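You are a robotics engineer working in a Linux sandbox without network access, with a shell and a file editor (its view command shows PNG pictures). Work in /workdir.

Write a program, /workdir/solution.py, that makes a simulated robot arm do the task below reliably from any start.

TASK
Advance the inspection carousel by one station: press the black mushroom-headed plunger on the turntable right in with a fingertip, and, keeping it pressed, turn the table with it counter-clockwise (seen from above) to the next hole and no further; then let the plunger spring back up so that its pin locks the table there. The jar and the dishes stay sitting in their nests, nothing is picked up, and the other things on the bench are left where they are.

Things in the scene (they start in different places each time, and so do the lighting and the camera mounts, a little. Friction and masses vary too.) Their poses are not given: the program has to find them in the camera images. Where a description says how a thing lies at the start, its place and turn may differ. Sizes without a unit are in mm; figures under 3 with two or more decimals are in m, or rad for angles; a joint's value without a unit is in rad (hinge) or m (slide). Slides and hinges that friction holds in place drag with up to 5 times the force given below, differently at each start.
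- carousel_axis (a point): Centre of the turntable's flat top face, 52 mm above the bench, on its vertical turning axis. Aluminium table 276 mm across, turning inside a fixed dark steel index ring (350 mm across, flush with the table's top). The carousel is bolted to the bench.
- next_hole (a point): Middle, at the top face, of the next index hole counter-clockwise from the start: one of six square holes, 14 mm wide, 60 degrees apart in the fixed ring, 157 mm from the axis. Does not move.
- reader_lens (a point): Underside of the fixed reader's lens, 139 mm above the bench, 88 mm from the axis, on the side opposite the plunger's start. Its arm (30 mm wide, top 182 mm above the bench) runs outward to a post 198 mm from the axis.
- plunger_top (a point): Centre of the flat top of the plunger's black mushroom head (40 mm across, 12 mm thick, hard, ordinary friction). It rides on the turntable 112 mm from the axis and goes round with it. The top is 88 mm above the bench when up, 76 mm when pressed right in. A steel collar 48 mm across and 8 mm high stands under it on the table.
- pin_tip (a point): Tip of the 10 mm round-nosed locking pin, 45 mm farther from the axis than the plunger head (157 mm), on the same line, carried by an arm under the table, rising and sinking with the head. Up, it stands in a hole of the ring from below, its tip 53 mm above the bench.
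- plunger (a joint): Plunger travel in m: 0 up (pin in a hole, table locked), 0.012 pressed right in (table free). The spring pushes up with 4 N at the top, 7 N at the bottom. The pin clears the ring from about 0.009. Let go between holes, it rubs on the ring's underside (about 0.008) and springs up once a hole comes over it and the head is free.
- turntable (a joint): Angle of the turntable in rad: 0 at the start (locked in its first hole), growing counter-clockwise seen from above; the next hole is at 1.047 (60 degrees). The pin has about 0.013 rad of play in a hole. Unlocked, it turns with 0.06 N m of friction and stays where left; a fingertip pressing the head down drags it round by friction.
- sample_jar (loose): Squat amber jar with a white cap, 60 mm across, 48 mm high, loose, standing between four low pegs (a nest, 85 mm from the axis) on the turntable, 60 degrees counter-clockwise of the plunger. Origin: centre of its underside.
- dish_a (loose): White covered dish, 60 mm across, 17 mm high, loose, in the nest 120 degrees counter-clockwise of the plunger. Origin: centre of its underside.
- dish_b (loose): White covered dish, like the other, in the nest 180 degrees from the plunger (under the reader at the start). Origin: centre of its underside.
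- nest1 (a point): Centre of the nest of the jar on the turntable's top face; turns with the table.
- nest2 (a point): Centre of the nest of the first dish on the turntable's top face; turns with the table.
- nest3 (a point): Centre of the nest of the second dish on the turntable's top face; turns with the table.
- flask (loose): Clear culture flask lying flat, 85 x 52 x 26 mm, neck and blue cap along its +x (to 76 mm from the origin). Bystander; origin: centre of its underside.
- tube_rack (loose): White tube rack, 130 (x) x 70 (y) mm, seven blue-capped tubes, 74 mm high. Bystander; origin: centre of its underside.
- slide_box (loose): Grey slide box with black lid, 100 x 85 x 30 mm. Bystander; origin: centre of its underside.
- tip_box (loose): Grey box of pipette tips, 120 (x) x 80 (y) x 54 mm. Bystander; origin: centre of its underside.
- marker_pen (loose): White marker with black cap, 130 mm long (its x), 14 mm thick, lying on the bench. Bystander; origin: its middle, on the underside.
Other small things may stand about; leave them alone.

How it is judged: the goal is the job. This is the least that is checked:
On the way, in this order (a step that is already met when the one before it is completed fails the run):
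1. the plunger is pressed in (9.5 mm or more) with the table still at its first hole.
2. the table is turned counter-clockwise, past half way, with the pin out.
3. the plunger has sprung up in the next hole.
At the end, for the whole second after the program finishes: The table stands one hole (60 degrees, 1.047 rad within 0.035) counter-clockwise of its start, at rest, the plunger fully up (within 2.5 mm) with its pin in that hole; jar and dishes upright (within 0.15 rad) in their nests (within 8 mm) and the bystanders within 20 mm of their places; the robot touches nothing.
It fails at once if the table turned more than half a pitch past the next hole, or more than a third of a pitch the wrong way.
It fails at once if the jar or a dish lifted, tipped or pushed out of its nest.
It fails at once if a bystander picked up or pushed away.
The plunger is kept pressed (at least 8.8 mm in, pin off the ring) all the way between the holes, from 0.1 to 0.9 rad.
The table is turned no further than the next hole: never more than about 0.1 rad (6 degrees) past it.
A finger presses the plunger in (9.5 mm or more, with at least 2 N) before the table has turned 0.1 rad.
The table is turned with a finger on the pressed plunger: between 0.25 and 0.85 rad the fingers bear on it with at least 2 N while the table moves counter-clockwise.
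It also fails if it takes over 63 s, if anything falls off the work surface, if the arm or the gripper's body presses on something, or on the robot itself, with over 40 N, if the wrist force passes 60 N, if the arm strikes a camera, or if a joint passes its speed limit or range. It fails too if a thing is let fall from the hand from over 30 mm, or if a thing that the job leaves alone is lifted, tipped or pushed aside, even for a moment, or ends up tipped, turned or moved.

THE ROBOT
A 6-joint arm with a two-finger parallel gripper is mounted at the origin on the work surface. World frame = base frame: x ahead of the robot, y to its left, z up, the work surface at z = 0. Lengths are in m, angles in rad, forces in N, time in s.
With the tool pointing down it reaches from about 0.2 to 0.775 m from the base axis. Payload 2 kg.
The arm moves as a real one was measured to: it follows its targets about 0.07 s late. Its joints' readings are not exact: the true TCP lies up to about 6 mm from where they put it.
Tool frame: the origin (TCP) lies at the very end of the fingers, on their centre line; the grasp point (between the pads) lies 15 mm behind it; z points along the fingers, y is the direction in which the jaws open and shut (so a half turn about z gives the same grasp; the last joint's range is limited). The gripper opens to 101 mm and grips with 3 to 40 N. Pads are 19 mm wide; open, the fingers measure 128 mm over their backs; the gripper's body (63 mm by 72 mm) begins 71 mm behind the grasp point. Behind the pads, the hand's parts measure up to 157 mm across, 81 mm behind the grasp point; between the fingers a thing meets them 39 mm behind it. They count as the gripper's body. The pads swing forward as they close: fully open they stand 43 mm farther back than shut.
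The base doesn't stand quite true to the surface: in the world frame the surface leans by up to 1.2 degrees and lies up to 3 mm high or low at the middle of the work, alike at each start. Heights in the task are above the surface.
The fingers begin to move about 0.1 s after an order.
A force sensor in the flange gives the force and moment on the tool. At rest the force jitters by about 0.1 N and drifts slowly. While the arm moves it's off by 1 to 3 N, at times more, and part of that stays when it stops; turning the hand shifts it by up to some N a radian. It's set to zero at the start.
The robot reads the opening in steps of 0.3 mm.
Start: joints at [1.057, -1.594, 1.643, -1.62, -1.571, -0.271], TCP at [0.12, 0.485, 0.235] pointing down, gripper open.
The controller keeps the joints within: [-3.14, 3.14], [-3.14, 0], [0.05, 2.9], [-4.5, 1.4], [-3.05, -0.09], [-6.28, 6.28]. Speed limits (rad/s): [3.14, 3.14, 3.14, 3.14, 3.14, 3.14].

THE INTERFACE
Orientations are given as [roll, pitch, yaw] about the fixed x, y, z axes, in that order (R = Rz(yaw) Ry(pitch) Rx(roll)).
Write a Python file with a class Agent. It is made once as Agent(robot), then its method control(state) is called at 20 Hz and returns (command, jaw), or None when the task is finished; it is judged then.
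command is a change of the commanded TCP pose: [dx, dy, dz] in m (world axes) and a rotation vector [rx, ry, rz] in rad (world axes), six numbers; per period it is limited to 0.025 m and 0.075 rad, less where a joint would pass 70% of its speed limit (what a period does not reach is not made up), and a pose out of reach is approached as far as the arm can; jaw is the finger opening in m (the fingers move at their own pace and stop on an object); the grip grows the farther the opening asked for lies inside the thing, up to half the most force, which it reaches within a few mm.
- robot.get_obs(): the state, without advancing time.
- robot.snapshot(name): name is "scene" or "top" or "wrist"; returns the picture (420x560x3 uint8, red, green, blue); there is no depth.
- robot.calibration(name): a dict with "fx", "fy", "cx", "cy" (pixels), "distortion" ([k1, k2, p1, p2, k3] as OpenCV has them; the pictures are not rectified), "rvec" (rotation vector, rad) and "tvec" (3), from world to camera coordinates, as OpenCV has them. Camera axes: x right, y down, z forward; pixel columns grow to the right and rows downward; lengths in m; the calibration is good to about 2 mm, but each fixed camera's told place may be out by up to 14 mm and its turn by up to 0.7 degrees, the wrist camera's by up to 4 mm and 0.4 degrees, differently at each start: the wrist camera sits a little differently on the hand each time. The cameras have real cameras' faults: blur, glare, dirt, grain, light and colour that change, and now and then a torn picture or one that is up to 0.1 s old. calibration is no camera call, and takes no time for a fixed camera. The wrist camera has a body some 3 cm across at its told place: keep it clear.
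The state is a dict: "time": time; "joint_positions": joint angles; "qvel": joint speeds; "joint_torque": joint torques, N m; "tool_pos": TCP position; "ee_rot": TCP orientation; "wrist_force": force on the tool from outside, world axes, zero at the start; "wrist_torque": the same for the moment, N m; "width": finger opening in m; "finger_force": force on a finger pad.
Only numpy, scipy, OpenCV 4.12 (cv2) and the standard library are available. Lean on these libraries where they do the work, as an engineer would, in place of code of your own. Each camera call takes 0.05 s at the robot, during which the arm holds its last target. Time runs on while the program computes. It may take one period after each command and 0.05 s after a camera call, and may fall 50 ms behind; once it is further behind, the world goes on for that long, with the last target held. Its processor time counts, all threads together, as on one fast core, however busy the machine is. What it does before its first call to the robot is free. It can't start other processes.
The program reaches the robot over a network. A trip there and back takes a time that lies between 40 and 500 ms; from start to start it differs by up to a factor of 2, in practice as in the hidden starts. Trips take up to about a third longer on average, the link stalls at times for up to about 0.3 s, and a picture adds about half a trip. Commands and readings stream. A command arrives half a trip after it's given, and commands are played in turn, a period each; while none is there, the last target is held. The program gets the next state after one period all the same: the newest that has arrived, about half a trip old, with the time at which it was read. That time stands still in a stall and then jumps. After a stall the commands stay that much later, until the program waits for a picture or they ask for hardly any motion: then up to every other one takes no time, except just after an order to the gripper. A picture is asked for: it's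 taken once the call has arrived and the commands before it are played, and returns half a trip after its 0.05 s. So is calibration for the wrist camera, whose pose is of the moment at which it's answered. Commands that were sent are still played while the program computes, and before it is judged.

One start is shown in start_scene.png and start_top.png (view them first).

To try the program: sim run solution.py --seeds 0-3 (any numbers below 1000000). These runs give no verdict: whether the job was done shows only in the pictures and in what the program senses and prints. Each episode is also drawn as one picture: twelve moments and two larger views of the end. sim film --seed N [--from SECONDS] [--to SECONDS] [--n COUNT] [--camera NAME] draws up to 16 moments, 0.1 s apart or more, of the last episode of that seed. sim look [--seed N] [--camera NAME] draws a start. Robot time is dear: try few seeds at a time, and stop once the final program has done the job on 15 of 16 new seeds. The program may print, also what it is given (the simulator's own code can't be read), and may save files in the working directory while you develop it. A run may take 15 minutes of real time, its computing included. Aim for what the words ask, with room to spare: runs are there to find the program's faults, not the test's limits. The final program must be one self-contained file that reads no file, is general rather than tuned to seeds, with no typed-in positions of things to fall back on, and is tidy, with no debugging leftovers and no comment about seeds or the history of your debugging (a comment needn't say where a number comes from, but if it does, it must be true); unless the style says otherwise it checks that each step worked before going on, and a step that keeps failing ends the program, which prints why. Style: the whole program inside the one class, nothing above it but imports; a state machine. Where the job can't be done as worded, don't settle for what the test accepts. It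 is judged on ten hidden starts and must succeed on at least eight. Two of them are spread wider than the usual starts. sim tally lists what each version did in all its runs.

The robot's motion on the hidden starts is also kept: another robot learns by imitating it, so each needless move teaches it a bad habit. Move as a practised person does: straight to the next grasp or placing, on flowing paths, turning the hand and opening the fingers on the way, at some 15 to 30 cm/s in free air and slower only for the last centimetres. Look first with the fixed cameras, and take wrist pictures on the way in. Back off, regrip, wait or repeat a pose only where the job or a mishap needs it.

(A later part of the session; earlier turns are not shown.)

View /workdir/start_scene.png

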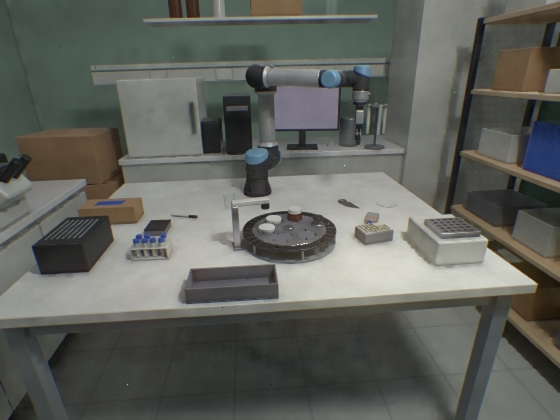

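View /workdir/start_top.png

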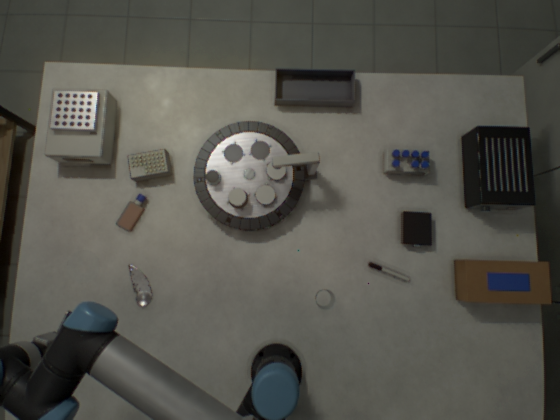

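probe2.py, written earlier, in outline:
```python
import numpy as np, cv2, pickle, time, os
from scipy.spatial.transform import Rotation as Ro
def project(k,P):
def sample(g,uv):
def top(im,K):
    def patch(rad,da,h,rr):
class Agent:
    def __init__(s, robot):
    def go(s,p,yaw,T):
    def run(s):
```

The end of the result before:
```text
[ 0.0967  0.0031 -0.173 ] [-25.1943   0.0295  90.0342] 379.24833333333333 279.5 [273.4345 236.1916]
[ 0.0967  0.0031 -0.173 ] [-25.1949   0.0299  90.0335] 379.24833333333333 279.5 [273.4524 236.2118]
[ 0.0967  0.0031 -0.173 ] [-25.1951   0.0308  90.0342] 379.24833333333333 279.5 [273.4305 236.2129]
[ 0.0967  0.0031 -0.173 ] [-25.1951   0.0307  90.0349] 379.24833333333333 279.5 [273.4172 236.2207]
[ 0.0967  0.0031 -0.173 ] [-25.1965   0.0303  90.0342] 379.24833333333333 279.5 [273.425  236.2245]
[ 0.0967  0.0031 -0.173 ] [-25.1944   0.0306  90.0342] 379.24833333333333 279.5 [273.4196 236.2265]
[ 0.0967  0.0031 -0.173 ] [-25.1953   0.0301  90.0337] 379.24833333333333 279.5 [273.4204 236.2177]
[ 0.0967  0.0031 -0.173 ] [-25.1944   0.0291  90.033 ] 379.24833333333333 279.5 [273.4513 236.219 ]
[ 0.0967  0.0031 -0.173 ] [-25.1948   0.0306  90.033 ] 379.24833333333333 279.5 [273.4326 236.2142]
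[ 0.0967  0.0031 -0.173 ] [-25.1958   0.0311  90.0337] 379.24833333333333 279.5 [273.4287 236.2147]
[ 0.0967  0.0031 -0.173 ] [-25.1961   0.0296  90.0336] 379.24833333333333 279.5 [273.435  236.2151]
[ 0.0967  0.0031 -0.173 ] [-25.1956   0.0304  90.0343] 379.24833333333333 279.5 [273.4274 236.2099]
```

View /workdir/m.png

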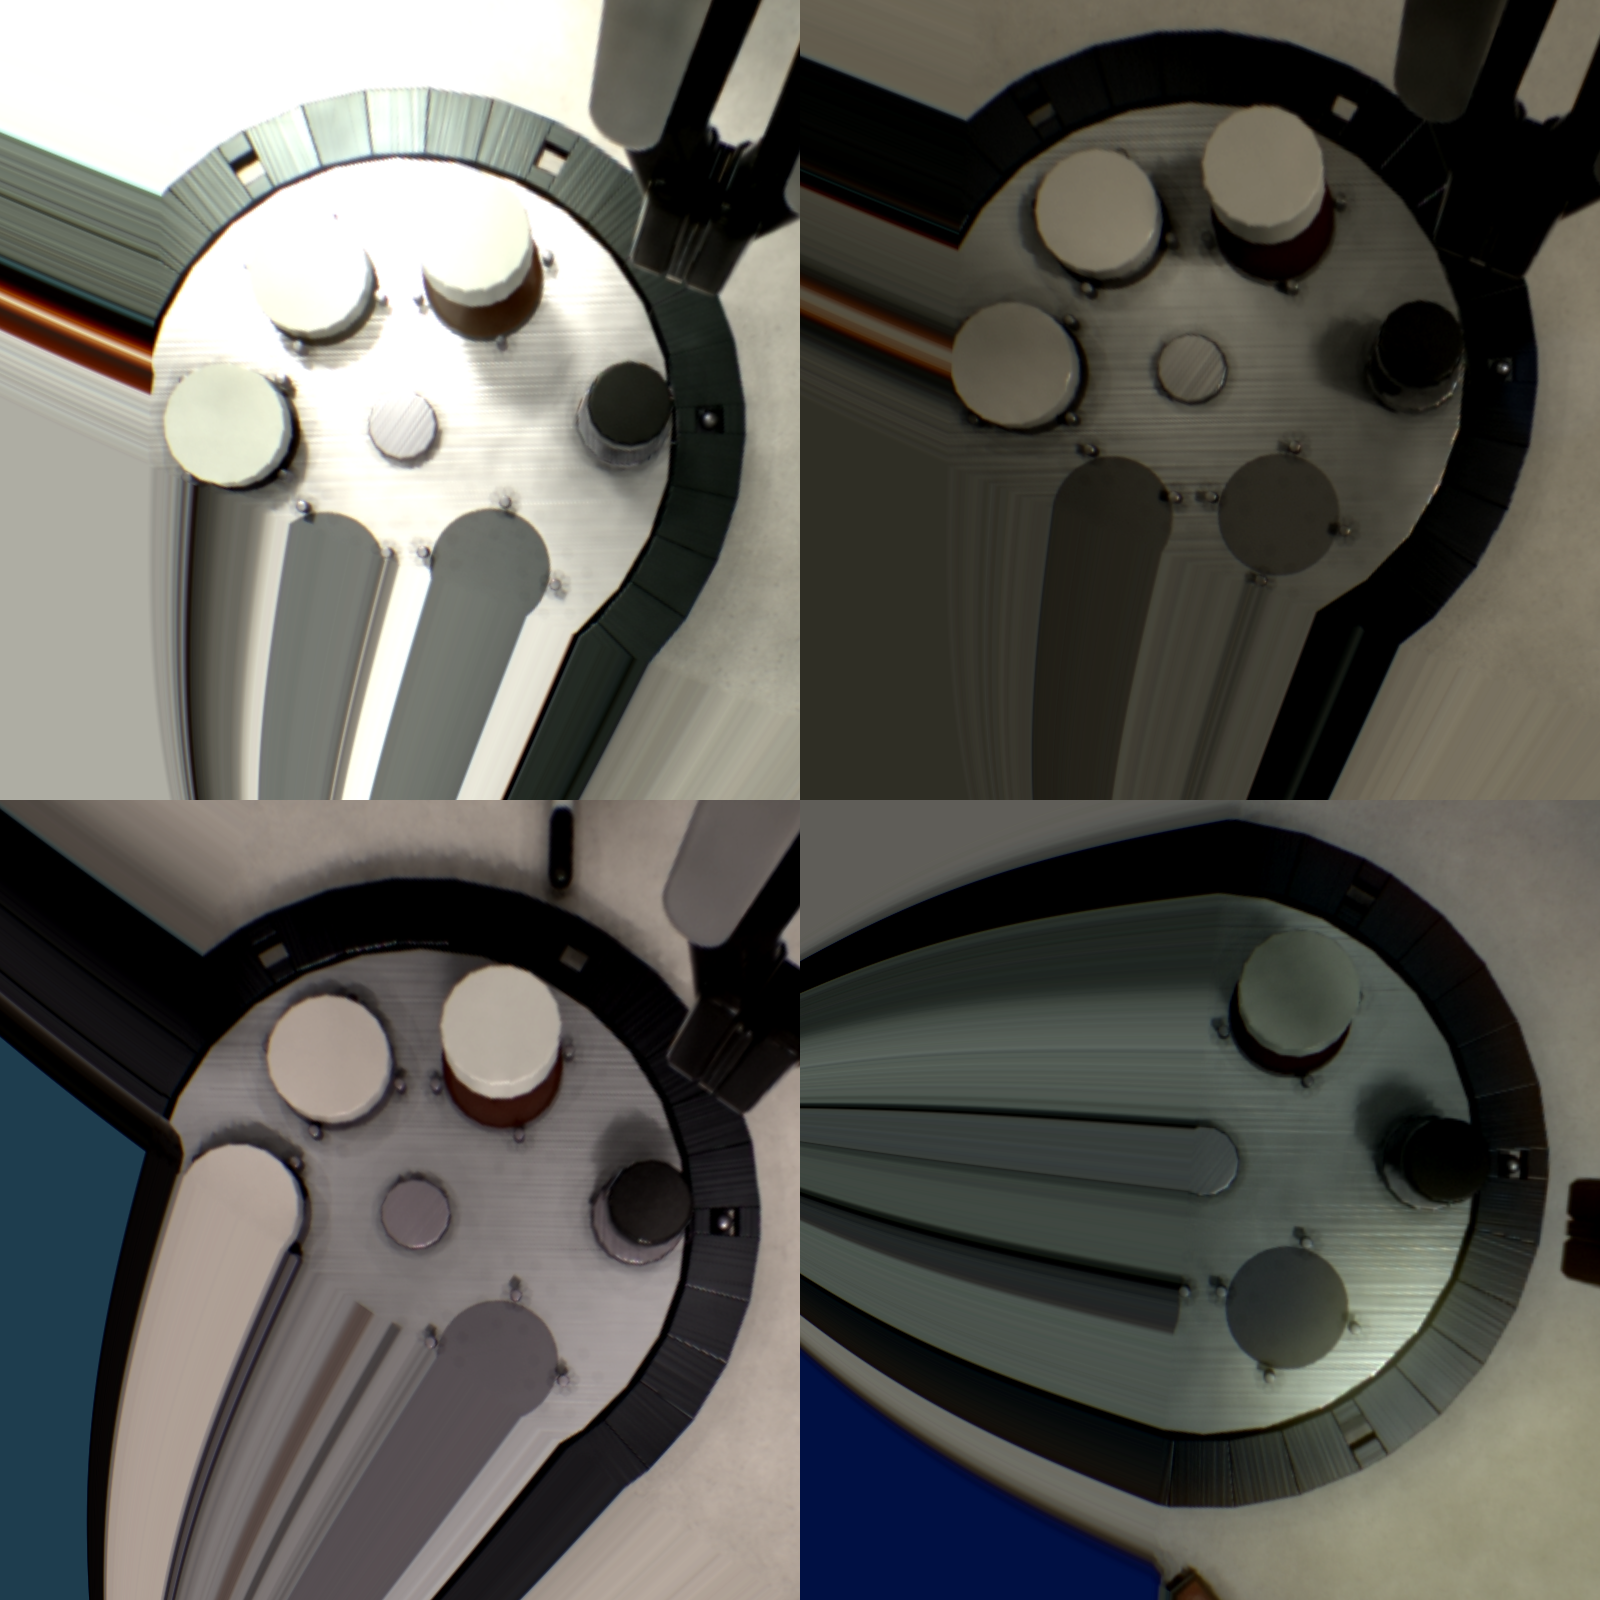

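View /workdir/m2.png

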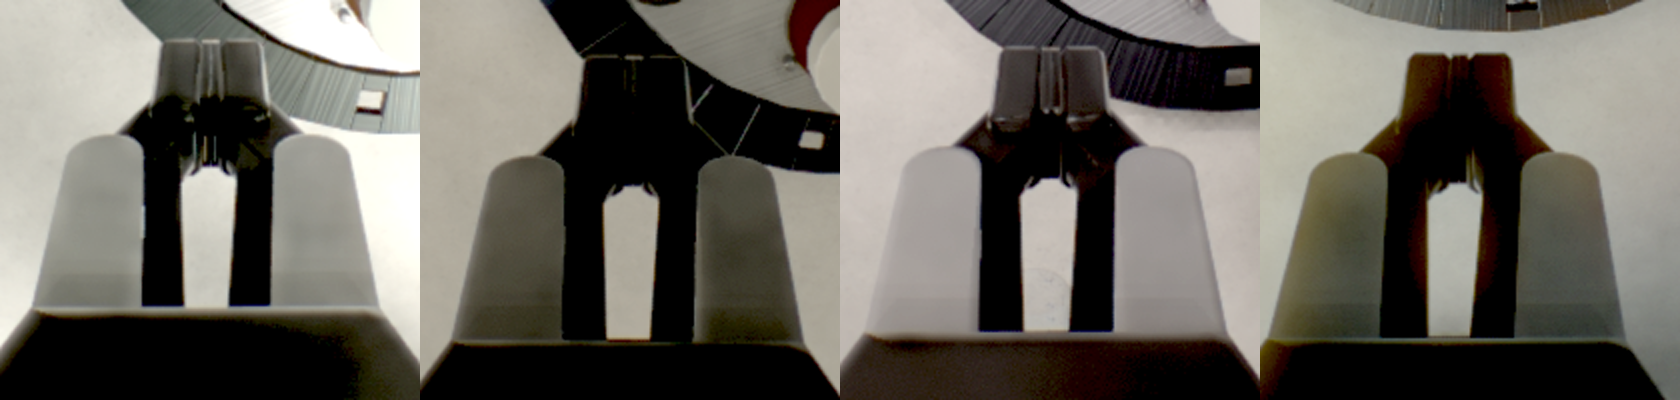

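```bash
cd /workdir; for s in 2 3 4 5 6 7 8 9 10 11 12 13 14 15 16; do sim look --seed $s --camera wrist >/dev/null; done; cat > v3.py <<'E'
import cv2,numpy as np,pickle,glob
from scipy.spatial.transform import Rotation as Ro
from probe2 import project,sample
D=pickle.load(open('d/probe0.pkl','rb'));k=D['wrist'][1];o=D['obs'];T=Ro.from_euler('xyz',o['ee_rot']).as_matrix()
I=[cv2.imread(f'pics/look_{i}.png') for i in [9]+list(range(27,42))]
cv2.imwrite('m.png',np.vstack([np.hstack([x[200:] for x in I[j:j+3]]) for j in range(0,15,3)]))
P=np.array([[x,y,z] for x in(-.0095,.0095) for y in(-.0504,.0504,-.064,.064) for z in(-.043,-.073)])
uv=project(k,o['tool_pos']+P@T.T)
out=[]
for im in (I[2],I[3]):
    b=cv2.resize(((im[250:420,60:500]/255)**.6*255).astype(np.uint8),None,fx=4,fy=4,interpolation=cv2.INTER_CUBIC)
    for p in uv: cv2.circle(b,tuple(((p-[60,250]+.5)*4).astype(int)),3,(0,0,255),-1)
    out.append(b)
cv2.imwrite('m2.png',np.vstack(out))
E
python3 v3.py
```

View /workdir/m.png

View /workdir/m2.png

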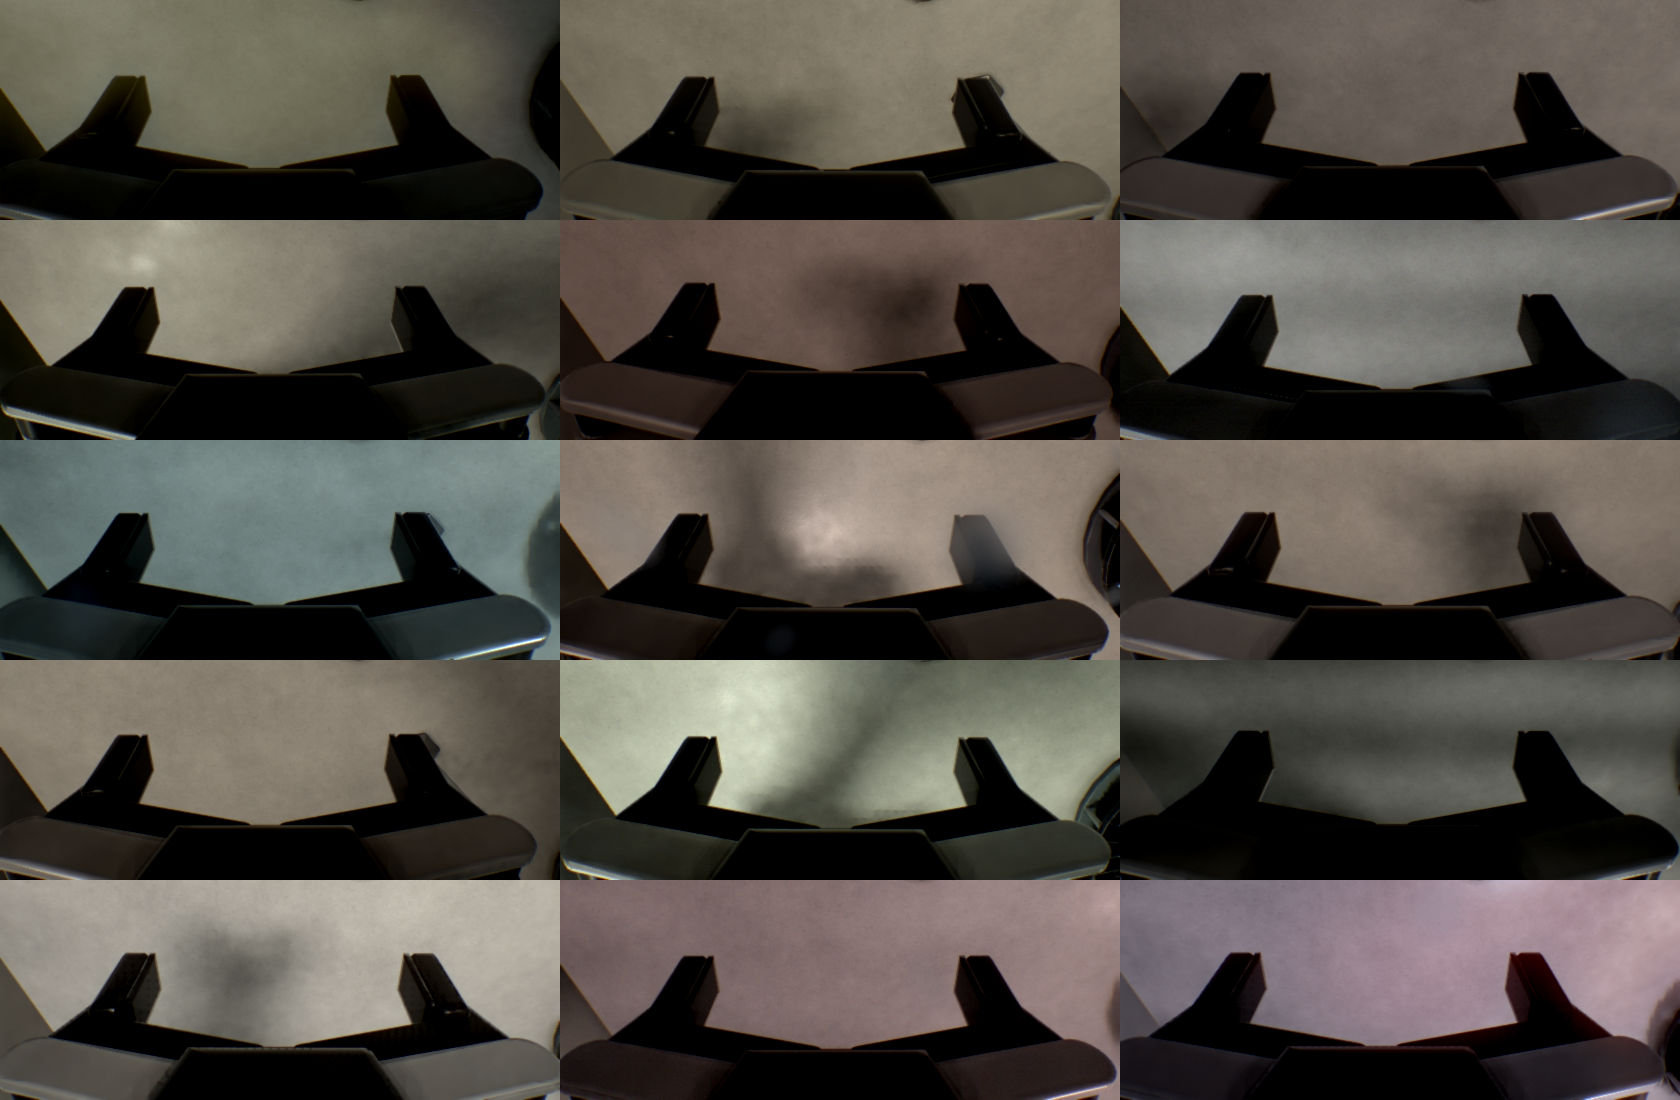

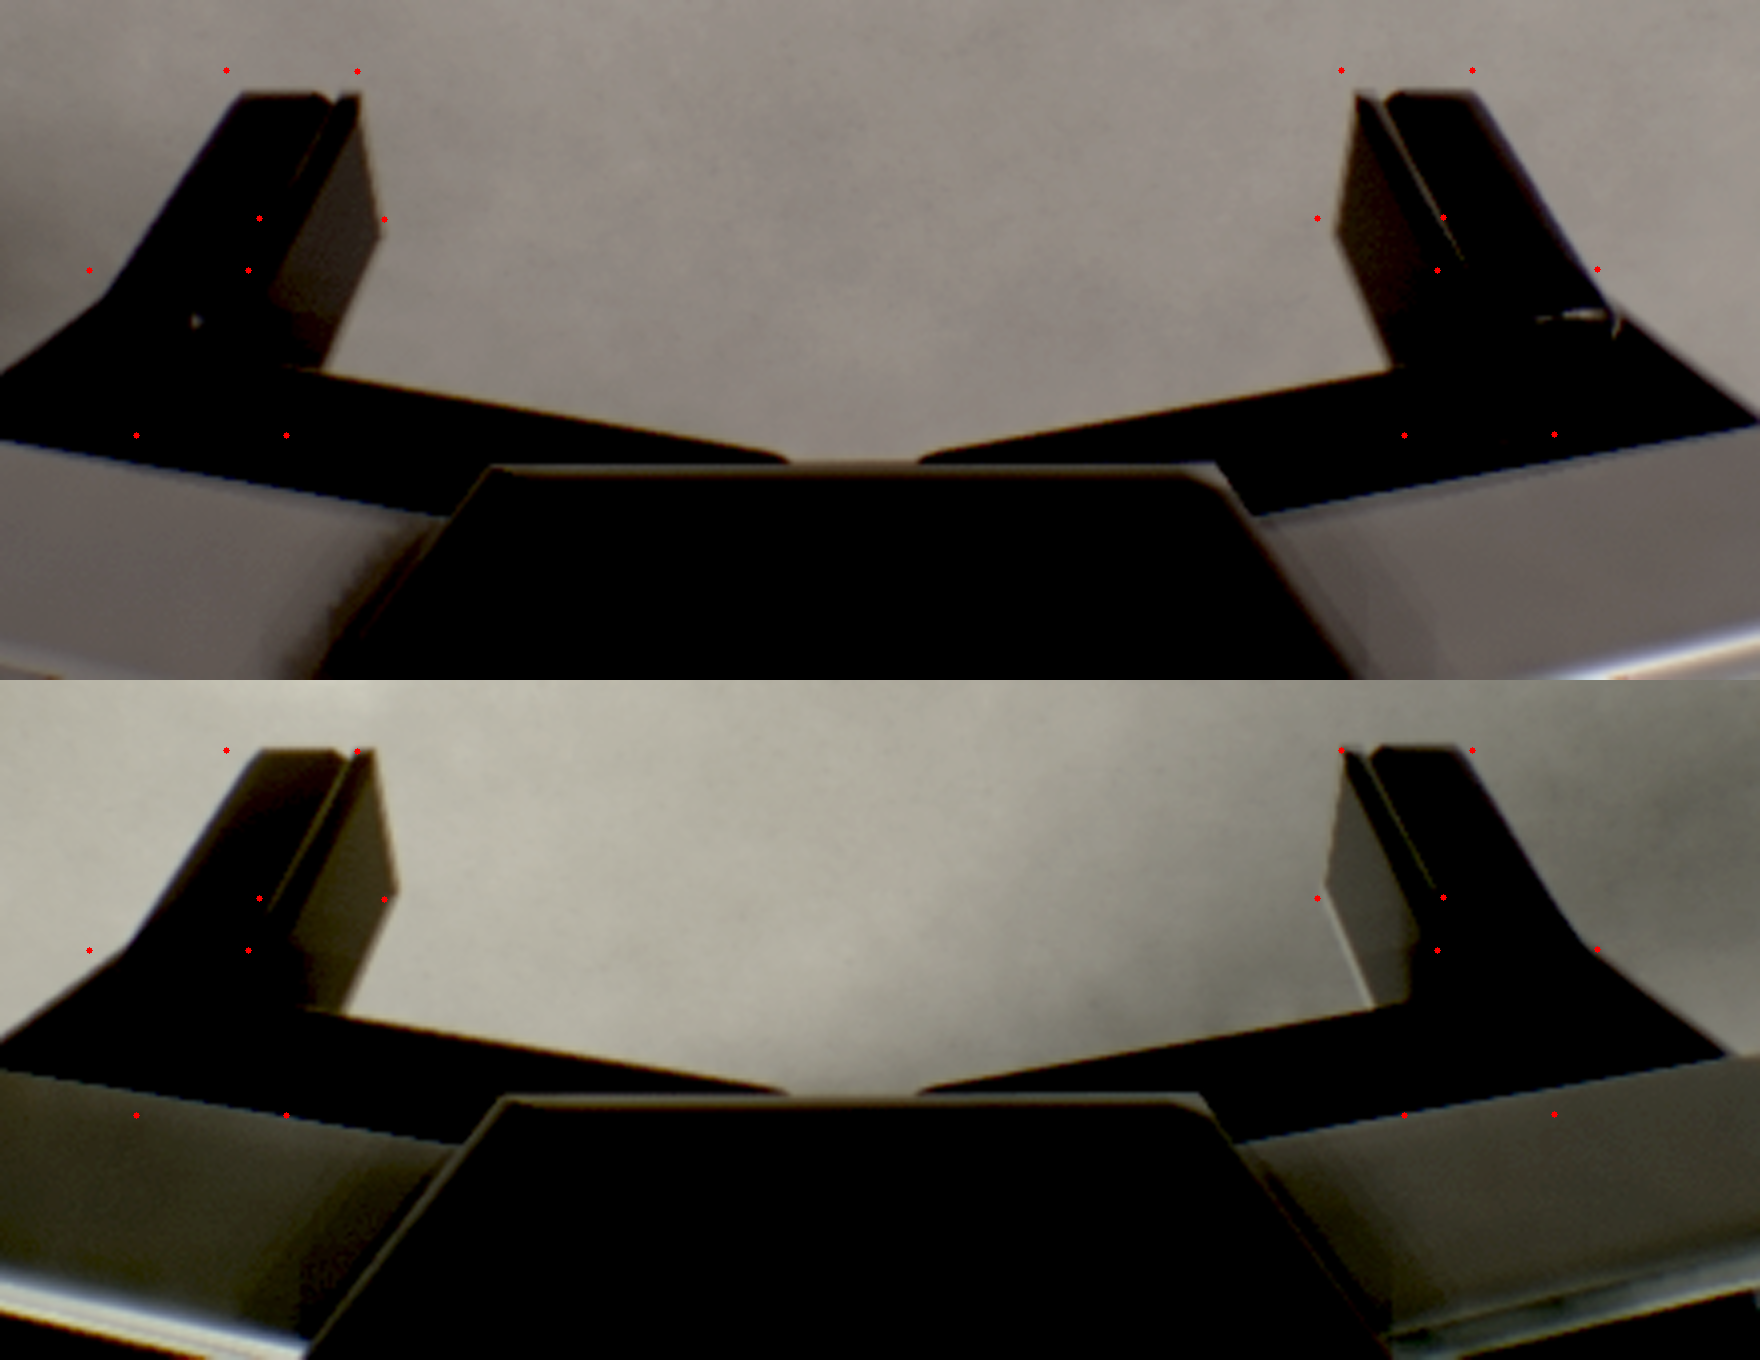

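```bash
cd /workdir; cat > vis.py <<'E'
import cv2
import numpy as np
from scipy.optimize import least_squares
from scipy.spatial.transform import Rotation


class Agent:
    PITCH = np.pi / 3
    TABLE_Z = 0.052
    TABLE_R = 0.1375
    RING_R = 0.175
    HEAD_ORBIT = 0.112
    HEAD_R = 0.020
    HEAD_RISE = 0.036
    TRAVEL = 0.012
    NEST_ORBIT = 0.085
    NEST_R = 0.030
    PAD_HALF = 0.0095
    PAD_THICK = 0.013
    PAD_SETBACK = 0.043

    @staticmethod
    def camera(calib):
        rot = Rotation.from_rotvec(calib["rvec"]).as_matrix().T
        return {"rot": rot, "pos": -rot @ np.asarray(calib["tvec"]),
                "focal": np.array([calib["fx"], calib["fy"]]),
                "centre": np.array([calib["cx"], calib["cy"]]),
                "distortion": np.asarray(calib["distortion"])}

    @staticmethod
    def project(cam, points):
        local = (points - cam["pos"]) @ cam["rot"]
        (fx, fy), (cx, cy) = cam["focal"], cam["centre"]
        matrix = np.array([[fx, 0, cx], [0, fy, cy], [0, 0, 1]])
        pixels = cv2.projectPoints(local.reshape(-1, 3), np.zeros(3), np.zeros(3), matrix, cam["distortion"])[0]
        return pixels.reshape(points.shape[:-1] + (2,))
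E
cat > solution.py <<'E'
import cv2
import numpy as np
from scipy.optimize import least_squares
from scipy.spatial.transform import Rotation


class Agent:
    # The carousel (m, rad). Heights called RISE are above the table's top face.
    PITCH = np.pi / 3
    TABLE_Z = 0.052
    TABLE_R = 0.1375
    RING_R = 0.175
    HEAD_ORBIT = 0.112
    HEAD_R = 0.020
    HEAD_RISE = 0.036
    TRAVEL = 0.012
    NEST_ORBIT = 0.085
    NEST_R = 0.030
    JAR_RISE = 0.048
    DISH_RISE = 0.017
    READER_RISE = 0.130

    # The open fingers (m).
    PAD_HALF = 0.0095
    PAD_THICK = 0.013
    PAD_SETBACK = 0.043

    # ------------------------------------------------------------------ vision

    @staticmethod
    def camera(calib):
        """A calibration as pose (camera to world) and lens."""
        rot = Rotation.from_rotvec(calib["rvec"]).as_matrix().T
        matrix = np.array([[calib["fx"], 0, calib["cx"]], [0, calib["fy"], calib["cy"]], [0, 0, 1]])
        return {"rot": rot, "pos": -rot @ np.asarray(calib["tvec"]), "matrix": matrix,
                "distortion": np.asarray(calib["distortion"], float)}

    @staticmethod
    def project(cam, points):
        local = ((points - cam["pos"]) @ cam["rot"]).reshape(-1, 3)
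        pixels = cv2.projectPoints(local, np.zeros(3), np.zeros(3), cam["matrix"], cam["distortion"])[0]
        return pixels.reshape(points.shape[:-1] + (2,))

    @staticmethod
    def grey(picture):
        """Smoothed brightness, compressed so that edges in shadow and in glare weigh alike."""
        grey = cv2.cvtColor(picture, cv2.COLOR_RGB2GRAY).astype(np.float32)
        return np.sqrt(cv2.GaussianBlur(grey, (0, 0), 0.8) + 4)

    @staticmethod
    def sample(grey, pixels):
        """Brightness at a 2-D array of pixels; NaN outside the picture."""
        return cv2.remap(grey, pixels.astype(np.float32), None, cv2.INTER_LINEAR,
                         borderMode=cv2.BORDER_CONSTANT, borderValue=np.nan)

    @staticmethod
    def polar(radius, angle, height=0.0):
        return np.stack(np.broadcast_arrays(radius * np.cos(angle), radius * np.sin(angle), height), -1)

    def behind_hand(self, points):
        """Which world points the shut hand hides from the wrist camera."""
        eye = self.mount["pos"]
        rays = (points - self.tool_pos) @ self.tool_rot - eye
        with np.errstate(divide="ignore", invalid="ignore"):
            reach = (self.PAD_HALF - eye[0]) / rays[..., 0]
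            side, ahead = eye[1] + reach * rays[..., 1], eye[2] + reach * rays[..., 2]
        return (reach > 0) & (ahead < 0.004) & (np.abs(side) < 0.016 - 0.5 * ahead)

    def find_ring(self, grey, cam, middle, span, step, hidden=None):
        """Centre of the dark ring within span of middle, and how well it matches (0 to 1)."""
        margin = int(self.RING_R / step) + 4
        count = int(span / step) + margin
        ticks = np.arange(-count, count + 1) * step
        x, y = np.meshgrid(middle[0] + ticks, middle[1] + ticks, indexing="ij")
        plane = np.dstack([x, y, np.full_like(x, self.TABLE_Z)])
        coarse = self.project(cam, plane[::2, ::2])
        rows, cols = np.indices(x.shape, np.float32) / 2
        plan = self.sample(grey, cv2.remap(coarse.astype(np.float32), cols, rows, cv2.INTER_LINEAR))
        if hidden:
            plan[hidden(plane)] = np.nan
        slope = np.nan_to_num(np.gradient(plan))
        slope /= np.hypot(*slope) + 0.3
        offset = np.mgrid[-margin:margin + 1, -margin:margin + 1] * step
        radius = np.hypot(*offset) + 1e-9
        band = (np.exp(-((radius - self.RING_R) / step) ** 2)
                - np.exp(-((radius - self.TABLE_R) / step) ** 2))
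        kernel = offset / radius * band / np.abs(band).sum()
        score = sum(cv2.matchTemplate(s.astype(np.float32), k.astype(np.float32), cv2.TM_CCORR)
                    for s, k in zip(slope, kernel))
        i, j = np.unravel_index(score.argmax(), score.shape)
        return plane[i + margin, j + margin], score[i, j]

    def find_plunger(self, grey, cam, axis):
        """Bearing of the plunger from the axis, and its lead over any other bearing."""
        bearings = np.radians(np.arange(360.0))

        def patch(orbit, stations, rise, radius):
            centres = axis + self.polar(orbit, bearings + stations * self.PITCH, rise)
            spots = np.vstack([np.zeros(3), self.polar(radius, np.arange(8) * np.pi / 4)])
            return np.log(self.sample(grey, self.project(cam, centres[:, None] + spots))).mean(1)

        bright = (patch(self.NEST_ORBIT, 1, self.JAR_RISE, 0.02) + patch(self.NEST_ORBIT, 2, self.DISH_RISE, 0.02)
                  + patch(0.156, 3, self.READER_RISE, 0.008))
        dark = (2 * patch(self.HEAD_ORBIT, 0, self.HEAD_RISE, 0.015)
                + patch(self.NEST_ORBIT, 4, 0, 0.02) / 2 + patch(self.NEST_ORBIT, 5, 0, 0.02) / 2)
        score = np.nan_to_num(bright - dark)
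        best = score.argmax()
        others = np.cos(bearings - bearings[best]) < np.cos(0.45)
        return bearings[best], score[best] - score[others].max()

    def fit_outline(self, grey, cam, place, points, normals, polarity, guess, spread, reaches):
        """Fit parameters so that an outline falls on the picture's edges.

        place(parameters, points) carries model points to the camera's parent frame. Polarity is +1
        where the picture brightens along the normal and 0 where it may go either way. spread is
        the uncertainty of the guess; each round searches the next of reaches (pixels) for edges.
        Returns the parameters and which points were matched.
        """
        params = np.array(guess, float)
        (points, tangents), normals = points, normals
        for reach in reaches:
            pixels = self.project(cam, place(params, points))
            along = self.project(cam, place(params, points + 1e-3 * tangents)) - pixels
            outward = self.project(cam, place(params, points + 1e-3 * normals)) - pixels
            across = along[:, ::-1] * [1, -1]
            across *= np.sign((across * outward).sum(1, keepdims=True)) / np.linalg.norm(along, axis=1, keepdims=True)
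            steps = np.arange(-reach - 1, reach + 1.01, 0.5)
            profile = self.sample(grey, pixels[:, None] + steps[:, None] * across[:, None])
            slope = np.nan_to_num(profile[:, 2:] - profile[:, :-2])
            slope = np.where(polarity[:, None] == 0, np.abs(slope), slope * polarity[:, None])
            peak = slope[:, 1:-1].argmax(1) + 1
            before, top, after = (slope[np.arange(len(peak)), peak + k] for k in (-1, 0, 1))
            found = (top > 0.06) & (top >= before) & (top >= after) & np.isfinite(profile).all(1)
            shift = steps[peak + 1] + 0.25 * (before - after) / np.minimum(before - 2 * top + after, -1e-6)
            edges = pixels + shift[:, None] * across
            weight = found * np.minimum(top / 0.25, 1)

            def miss(p):
                return ((self.project(cam, place(p, points)) - edges) * across).sum(1)

            def residuals(scaled):
                return np.r_[weight * miss(guess + scaled * spread), 0.5 * scaled]

            scaled = least_squares(residuals, (params - guess) / spread, loss="cauchy",
                                   f_scale=max(0.6, reach / 6), max_nfev=6, ftol=1e-3).x
            params = guess + scaled * spread
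        self.dbg = (pixels, edges, found, miss(params))
        return params, found & (np.abs(miss(params)) < 1.5)

    def fit_mount(self, grey, told, width):
        """The wrist camera's pose on the hand, corrected from the outline of the open fingers."""
        x, z = self.PAD_HALF, -self.PAD_SETBACK
        inner, outer = width / 2, width / 2 + self.PAD_THICK
        edges = [((x, inner + 0.005, z), (x, outer - 0.003, z), (0, 0, 1)),
                 ((x - 0.002, inner, z), (0.002 - x, inner, z), (0, -1, 0)),
                 ((-x, inner, z - 0.002), (-x, inner, z - 0.016), (0, -1, 0)),
                 ((x, outer, z - 0.005), (x, outer, z - 0.024), (0, 1, 0))]
        edges = np.repeat(np.concatenate([edges, np.array(edges) * [1, -1, 1]]), 10, axis=0)
        start, run, normals = edges[:, 0], edges[:, 1] - edges[:, 0], edges[:, 2]
        points = start + run * np.tile(np.linspace(0, 1, 10), 8)[:, None]
        tangents = run / np.linalg.norm(run, axis=1, keepdims=True)

        def place(p, pts):
            return Rotation.from_rotvec(p[3:]).apply(pts - told["pos"] - p[:3], inverse=True) + told["pos"]

        spread = np.array([0.003] * 3 + [0.003] * 3)
        p, matched = self.fit_outline(grey, told, place, (points, tangents), normals, np.ones(len(points)),
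                                      np.zeros(6), spread, (16, 6, 3))
        self.dbgp = p
        mount = dict(told, pos=told["pos"] + p[:3], rot=Rotation.from_rotvec(p[3:]).as_matrix() @ told["rot"])
        return mount, matched.mean()

    @staticmethod
    def on_table(pose, points):
        """Table points in the world; pose is axis x, y, z, plunger bearing, and lean about x and y."""
        turn = Rotation.from_rotvec([pose[4], pose[5], 0]) * Rotation.from_rotvec([0, 0, pose[3]])
        return turn.apply(points) + pose[:3]

    def fit_carousel(self, grey, cam, guess, spread, head_rise, reaches):
        """The carousel's pose from a wrist picture, and the counts of matched rim and station points."""
        circles = [(np.zeros(3), self.RING_R, 1, 120),
                   (np.zeros(3), self.TABLE_R, -1, 120),
                   (self.polar(self.NEST_ORBIT, 4 * self.PITCH), self.NEST_R, 0, 60),
                   (self.polar(self.NEST_ORBIT, 5 * self.PITCH), self.NEST_R, 0, 60),
                   (self.polar(self.HEAD_ORBIT, 0, head_rise), self.HEAD_R, 1, 30)]
        rows = [(*centre, radius, sign, angle) for centre, radius, sign, count in circles
                for angle in np.linspace(0, 2 * np.pi, count, endpoint=False)]
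        rows = np.array(rows)
        points = rows[:, :3] + self.polar(rows[:, 3], rows[:, 5])
        seen = ~self.behind_hand(self.on_table(guess, points))
        (radius, polarity, angle), points = rows[seen, 3:].T, points[seen]
        pose, matched = self.fit_outline(grey, cam, self.on_table, (points, self.polar(1, angle + np.pi / 2)),
                                         self.polar(1, angle), polarity, guess, spread, reaches)
        rim = radius > self.NEST_R
        self.dbgr = (radius, angle)
        return pose, matched[rim].sum(), matched[~rim].sum()
E
rm vis.py
cat > t2.py <<'E'
import cv2,numpy as np,pickle,glob,time
from scipy.spatial.transform import Rotation as Ro
from solution import Agent
np.set_printoptions(precision=2,suppress=True,linewidth=160)
A=Agent.__new__(Agent)
D=pickle.load(open('d/probe0.pkl','rb'));k=D['wrist'][1];o=D['obs'];T=Ro.from_euler('xyz',o['ee_rot']).as_matrix()
rd=lambda i:cv2.imread(f'pics/look_{i}.png')[...,::-1].copy()
cam=A.camera(D['top'][1])
for i in list(range(1,9))+list(range(11,27)):
    t=time.time();g=A.grey(rd(i)); c,s=A.find_ring(g,cam,(.55,0),.4,.005); a,l=A.find_plunger(g,cam,c); print(i,c*1e3,'%.2f %d %.2f %.3f'%(s,np.degrees(a),l,time.time()-t))
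w=A.camera(k); told=dict(w,pos=T.T@(w['pos']-o['tool_pos']),rot=T.T@w['rot'])
M={};R=[];PP=[]
for s,i in enumerate([9]+list(range(27,42)),1):
    t=time.time();M[s],f=A.fit_mount(A.grey(rd(i)),told,.1008); r=np.median(A.dbg[3].reshape(8,10),1);R.append(r);PP.append(A.dbgp)
    print(s,A.dbgp*1e3,f,r,round(time.time()-t,3))
print(np.mean(R,0),np.mean(PP,0)*1e3,np.std(PP,0)*1e3)
rows=[]
for s,f in((1,3543),(2,1605),(3,2478),(4,1291)):
    D=pickle.load(open(f'd/hover{f}.pkl','rb')); _,_,c,a=D['top'];row=[]
    for im,k,o in D['shots']:
        t=time.time()
        A.mount=M[s];A.tool_pos=o['tool_pos'];A.tool_rot=Ro.from_euler('xyz',o['ee_rot']).as_matrix()
        cam=dict(A.mount,pos=A.tool_pos+A.tool_rot@A.mount['pos'],rot=A.tool_rot@A.mount['rot'])
        g=A.grey(im);ax,sc=A.find_ring(g,cam,c,.05,.003,A.behind_hand)
        p,n1,n2=A.fit_carousel(g,cam,np.r_[ax,a,0,0],np.array([.005,.005,.008,.05,.015,.015]),.036,(14,7,3,2))
        rad=A.dbgr[0]; ok=A.dbg[2]&(abs(A.dbg[3])<1.5)
        print(s,'%.2f'%sc,p*1e3,A.on_table(p,np.array([.112,0,.036]))*1e3,n1,n2,np.array([np.median(A.dbg[3][ok&(rad==r)]) for r in np.unique(rad)]),round(time.time()-t,3))
        im=((im/255)**.6*255).astype(np.uint8)
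        for e,k in zip(A.dbg[0],ok):
            if abs(e).max()<1e3: cv2.circle(im,tuple(e.round().astype(int)),1,(0,255,0) if k else (255,0,0),-1)
        row.append(im)
    rows.append(np.hstack(row))
cv2.imwrite('m.png',np.vstack(rows)[...,::-1])
E
OMP_NUM_THREADS=1 python3 t2.py
```

View /workdir/m.png

```text
1 [555. 180.  52.] 0.74 203 0.72 0.026
2 [595. -55.  52.] 0.74 95 0.88 0.020
3 [ 570. -135.   52.] 0.74 139 0.86 0.020
4 [555. -30.  52.] 0.72 66 1.09 0.018
5 [580.  95.  52.] 0.74 114 0.78 0.023
6 [ 525. -125.   52.] 0.75 127 1.13 0.017
7 [610. 135.  52.] 0.65 91 0.42 0.023
8 [560. 200.  52.] 0.72 184 0.99 0.018
11 [590. -65.  52.] 0.67 75 1.17 0.023
12 [575. -15.  52.] 0.76 193 0.75 0.021
13 [615. -55.  52.] 0.73 88 0.86 0.021
14 [530.  50.  52.] 0.72 64 0.55 0.018
15 [605. 145.  52.] 0.73 115 1.03 0.022
16 [595.  55.  52.] 0.72 108 0.82 0.019
17 [645. 110.  52.] 0.60 220 0.47 0.017
18 [590.  30.  52.] 0.70 99 0.78 0.017
19 [590.  15.  52.] 0.72 133 0.95 0.017
20 [555. -35.  52.] 0.76 151 0.88 0.021
21 [590.  25.  52.] 0.77 97 0.79 0.017
22 [545. 135.  52.] 0.72 89 0.98 0.017
23 [590.  70.  52.] 0.75 138 0.82 0.023
24 [525. 135.  52.] 0.65 99 0.42 0.016
25 [570. -70.  52.] 0.67 154 0.56 0.019
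26 [565. 165.  52.] 0.66 97 0.64 0.016
1 [ 2.4   1.43  2.31 -2.7  -0.42  1.1 ] 0.7625 [ 0.   -0.08  0.5   2.42  0.02 -0.03  0.89  1.74] 0.022
2 [ 3.64 -1.54  1.78  0.22 -0.45 -0.9 ] 0.6125 [ 0.48 -0.24  0.32  3.4  -0.05 -0.04  1.5   2.29] 0.019
3 [ 11.09  -0.68  13.28   0.44 -94.54   0.82] 0.7625 [-0.05  0.15  1.68  1.57  0.01 -0.04  1.44  1.42] 0.017
4 [ 11.41  -0.82   7.8   -0.21 -89.31   1.9 ] 0.7625 [-0.09  0.13  1.84  1.68  0.02  0.04  1.12  1.09] 0.019
5 [  8.84  -1.9    8.56   2.08 -87.71  -3.18] 0.8 [-0.02  0.15  1.43  1.19 -0.23  0.16  1.7   1.31] 0.018
6 [ 0.39 -2.04  4.66 -0.22 -0.05  1.04] 0.7375 [-0.01 -0.07  1.35  2.71  0.02 -0.08  0.63  2.45] 0.02
7 [ 12.07   0.52  12.83  -0.23 -97.51   2.63] 0.8 [-0.05  0.12  1.15  1.47  0.02 -0.05  1.35  1.4 ] 0.019
8 [  9.04   0.28   8.63   0.34 -61.34  -3.41] 0.875 [ 0.   -0.01  0.66  0.54 -0.1   0.16  1.67  1.41] 0.019
9 [ 0.3  -2.73  3.04 -0.35 -0.19 -0.15] 0.75 [ 0.08 -0.19  0.54  3.43  0.02 -0.07  0.96  2.44] 0.02
10 [ 14.93   1.65  10.5   -1.68 -97.15   1.89] 0.8375 [-0.03 -0.03  0.92  1.19  0.03  0.07  1.26  0.96] 0.021
11 [ 4.37 -2.44  1.02  1.33 -0.84 -4.04] 0.7375 [ 0.05 -0.09  1.1   2.53 -0.03 -0.08  1.12  2.01] 0.02
12 [-1.01 -0.56  4.07  0.18 -0.32 -1.17] 0.6375 [ 0.03 -0.12  0.94  2.48 -0.01  0.02  1.56  2.68] 0.017
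13 [ 0.65 -2.96  3.59  0.95 -0.56 -1.43] 0.75 [ 0.07 -0.15  0.66  2.72 -0.02 -0.04  1.28  2.26] 0.02
14 [ 2.31 -1.68  2.93 -0.25 -0.22  0.36] 0.75 [ 0.04 -0.1   1.03  2.78  0.03 -0.04  1.31  2.77] 0.018
15 [-0.19  2.74  4.28 -0.67 -0.22 -0.29] 0.7125 [ 0.03 -0.12  0.64  2.38 -0.01 -0.02  1.42  2.74] 0.02
16 [ 2.71 -0.39  4.14  0.79 -0.66 -2.69] 0.6625 [ 0.06 -0.09  0.75  2.41 -0.04  0.04  1.63  2.49] 0.016
[ 0.04 -0.05  0.97  2.18 -0.02  0.    1.3   1.97] [  5.18  -0.69   5.84   0.   -33.22  -0.47] [ 5.03  1.61  3.78  1.09 43.06  1.99]
1 0.33 [ 564.23  159.29   44.82 3521.11   19.15    2.86] [460.3  117.12  80.32] 121 64 [ 0.27 -0.39 -0.2   0.24] 0.026
1 0.28 [ 564.56  159.33   45.   3522.65   18.77    4.34] [460.75 117.01  80.66] 107 54 [ 0.33 -0.28 -0.14  0.2 ] 0.027
1 0.23 [ 564.51  159.27   45.03 3520.42   19.88    2.87] [460.55 117.13  80.5 ] 89 41 [ 0.22 -0.27  0.04  0.08] 0.026
2 0.26 [ 596.89  -84.64   42.86 1607.96   -0.18   -8.28] [592.43  27.29  78.8 ] 103 102 [ 0.22 -1.01 -0.25  0.53] 0.025
2 0.16 [ 597.01  -84.46   43.21 1610.09   -2.89   -7.72] [592.33  27.56  78.85] 72 76 [-0.21 -0.98 -0.4   0.43] 0.027
2 0.13 [ 596.96  -84.12   43.71 1619.07  -12.47  -11.05] [591.17  28.18  78.25] 59 66 [-0.52 -0.18 -0.15  0.25] 0.027
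3 0.29 [ 547.   -136.39   35.05 2444.31   -9.73   68.93] [463.8  -64.09  76.18] 119 52 [ 0.12 -0.31 -0.06  0.08] 0.032
3 0.22 [ 551.58 -135.04   35.38 2446.41  -10.79   68.68] [468.22 -62.89  76.42] 82 40 [-0.   -0.3  -0.09  0.15] 0.032
3 0.16 [ 556.21 -134.38   35.97 2460.31   -4.7    76.64] [472.21 -63.66  78.19] 63 38 [ 0.15 -0.07 -0.1   0.28] 0.028
4 0.20 [ 566.01  -20.88   38.99 1309.15   59.5    70.57] [597.67  85.04  79.23] 110 76 [ 0.12 -0.23 -0.32  0.45] 0.036
4 0.16 [ 569.71  -23.72   39.08 1309.39   55.96   70.67] [601.34  82.35  78.93] 77 64 [ 0.04 -0.17 -0.34  0.25] 0.026
4 0.13 [ 572.22  -25.7    39.17 1311.01   55.79   70.27] [603.66  80.43  79.03] 61 57 [-0.2  -0.17 -0.34  0.14] 0.028
```

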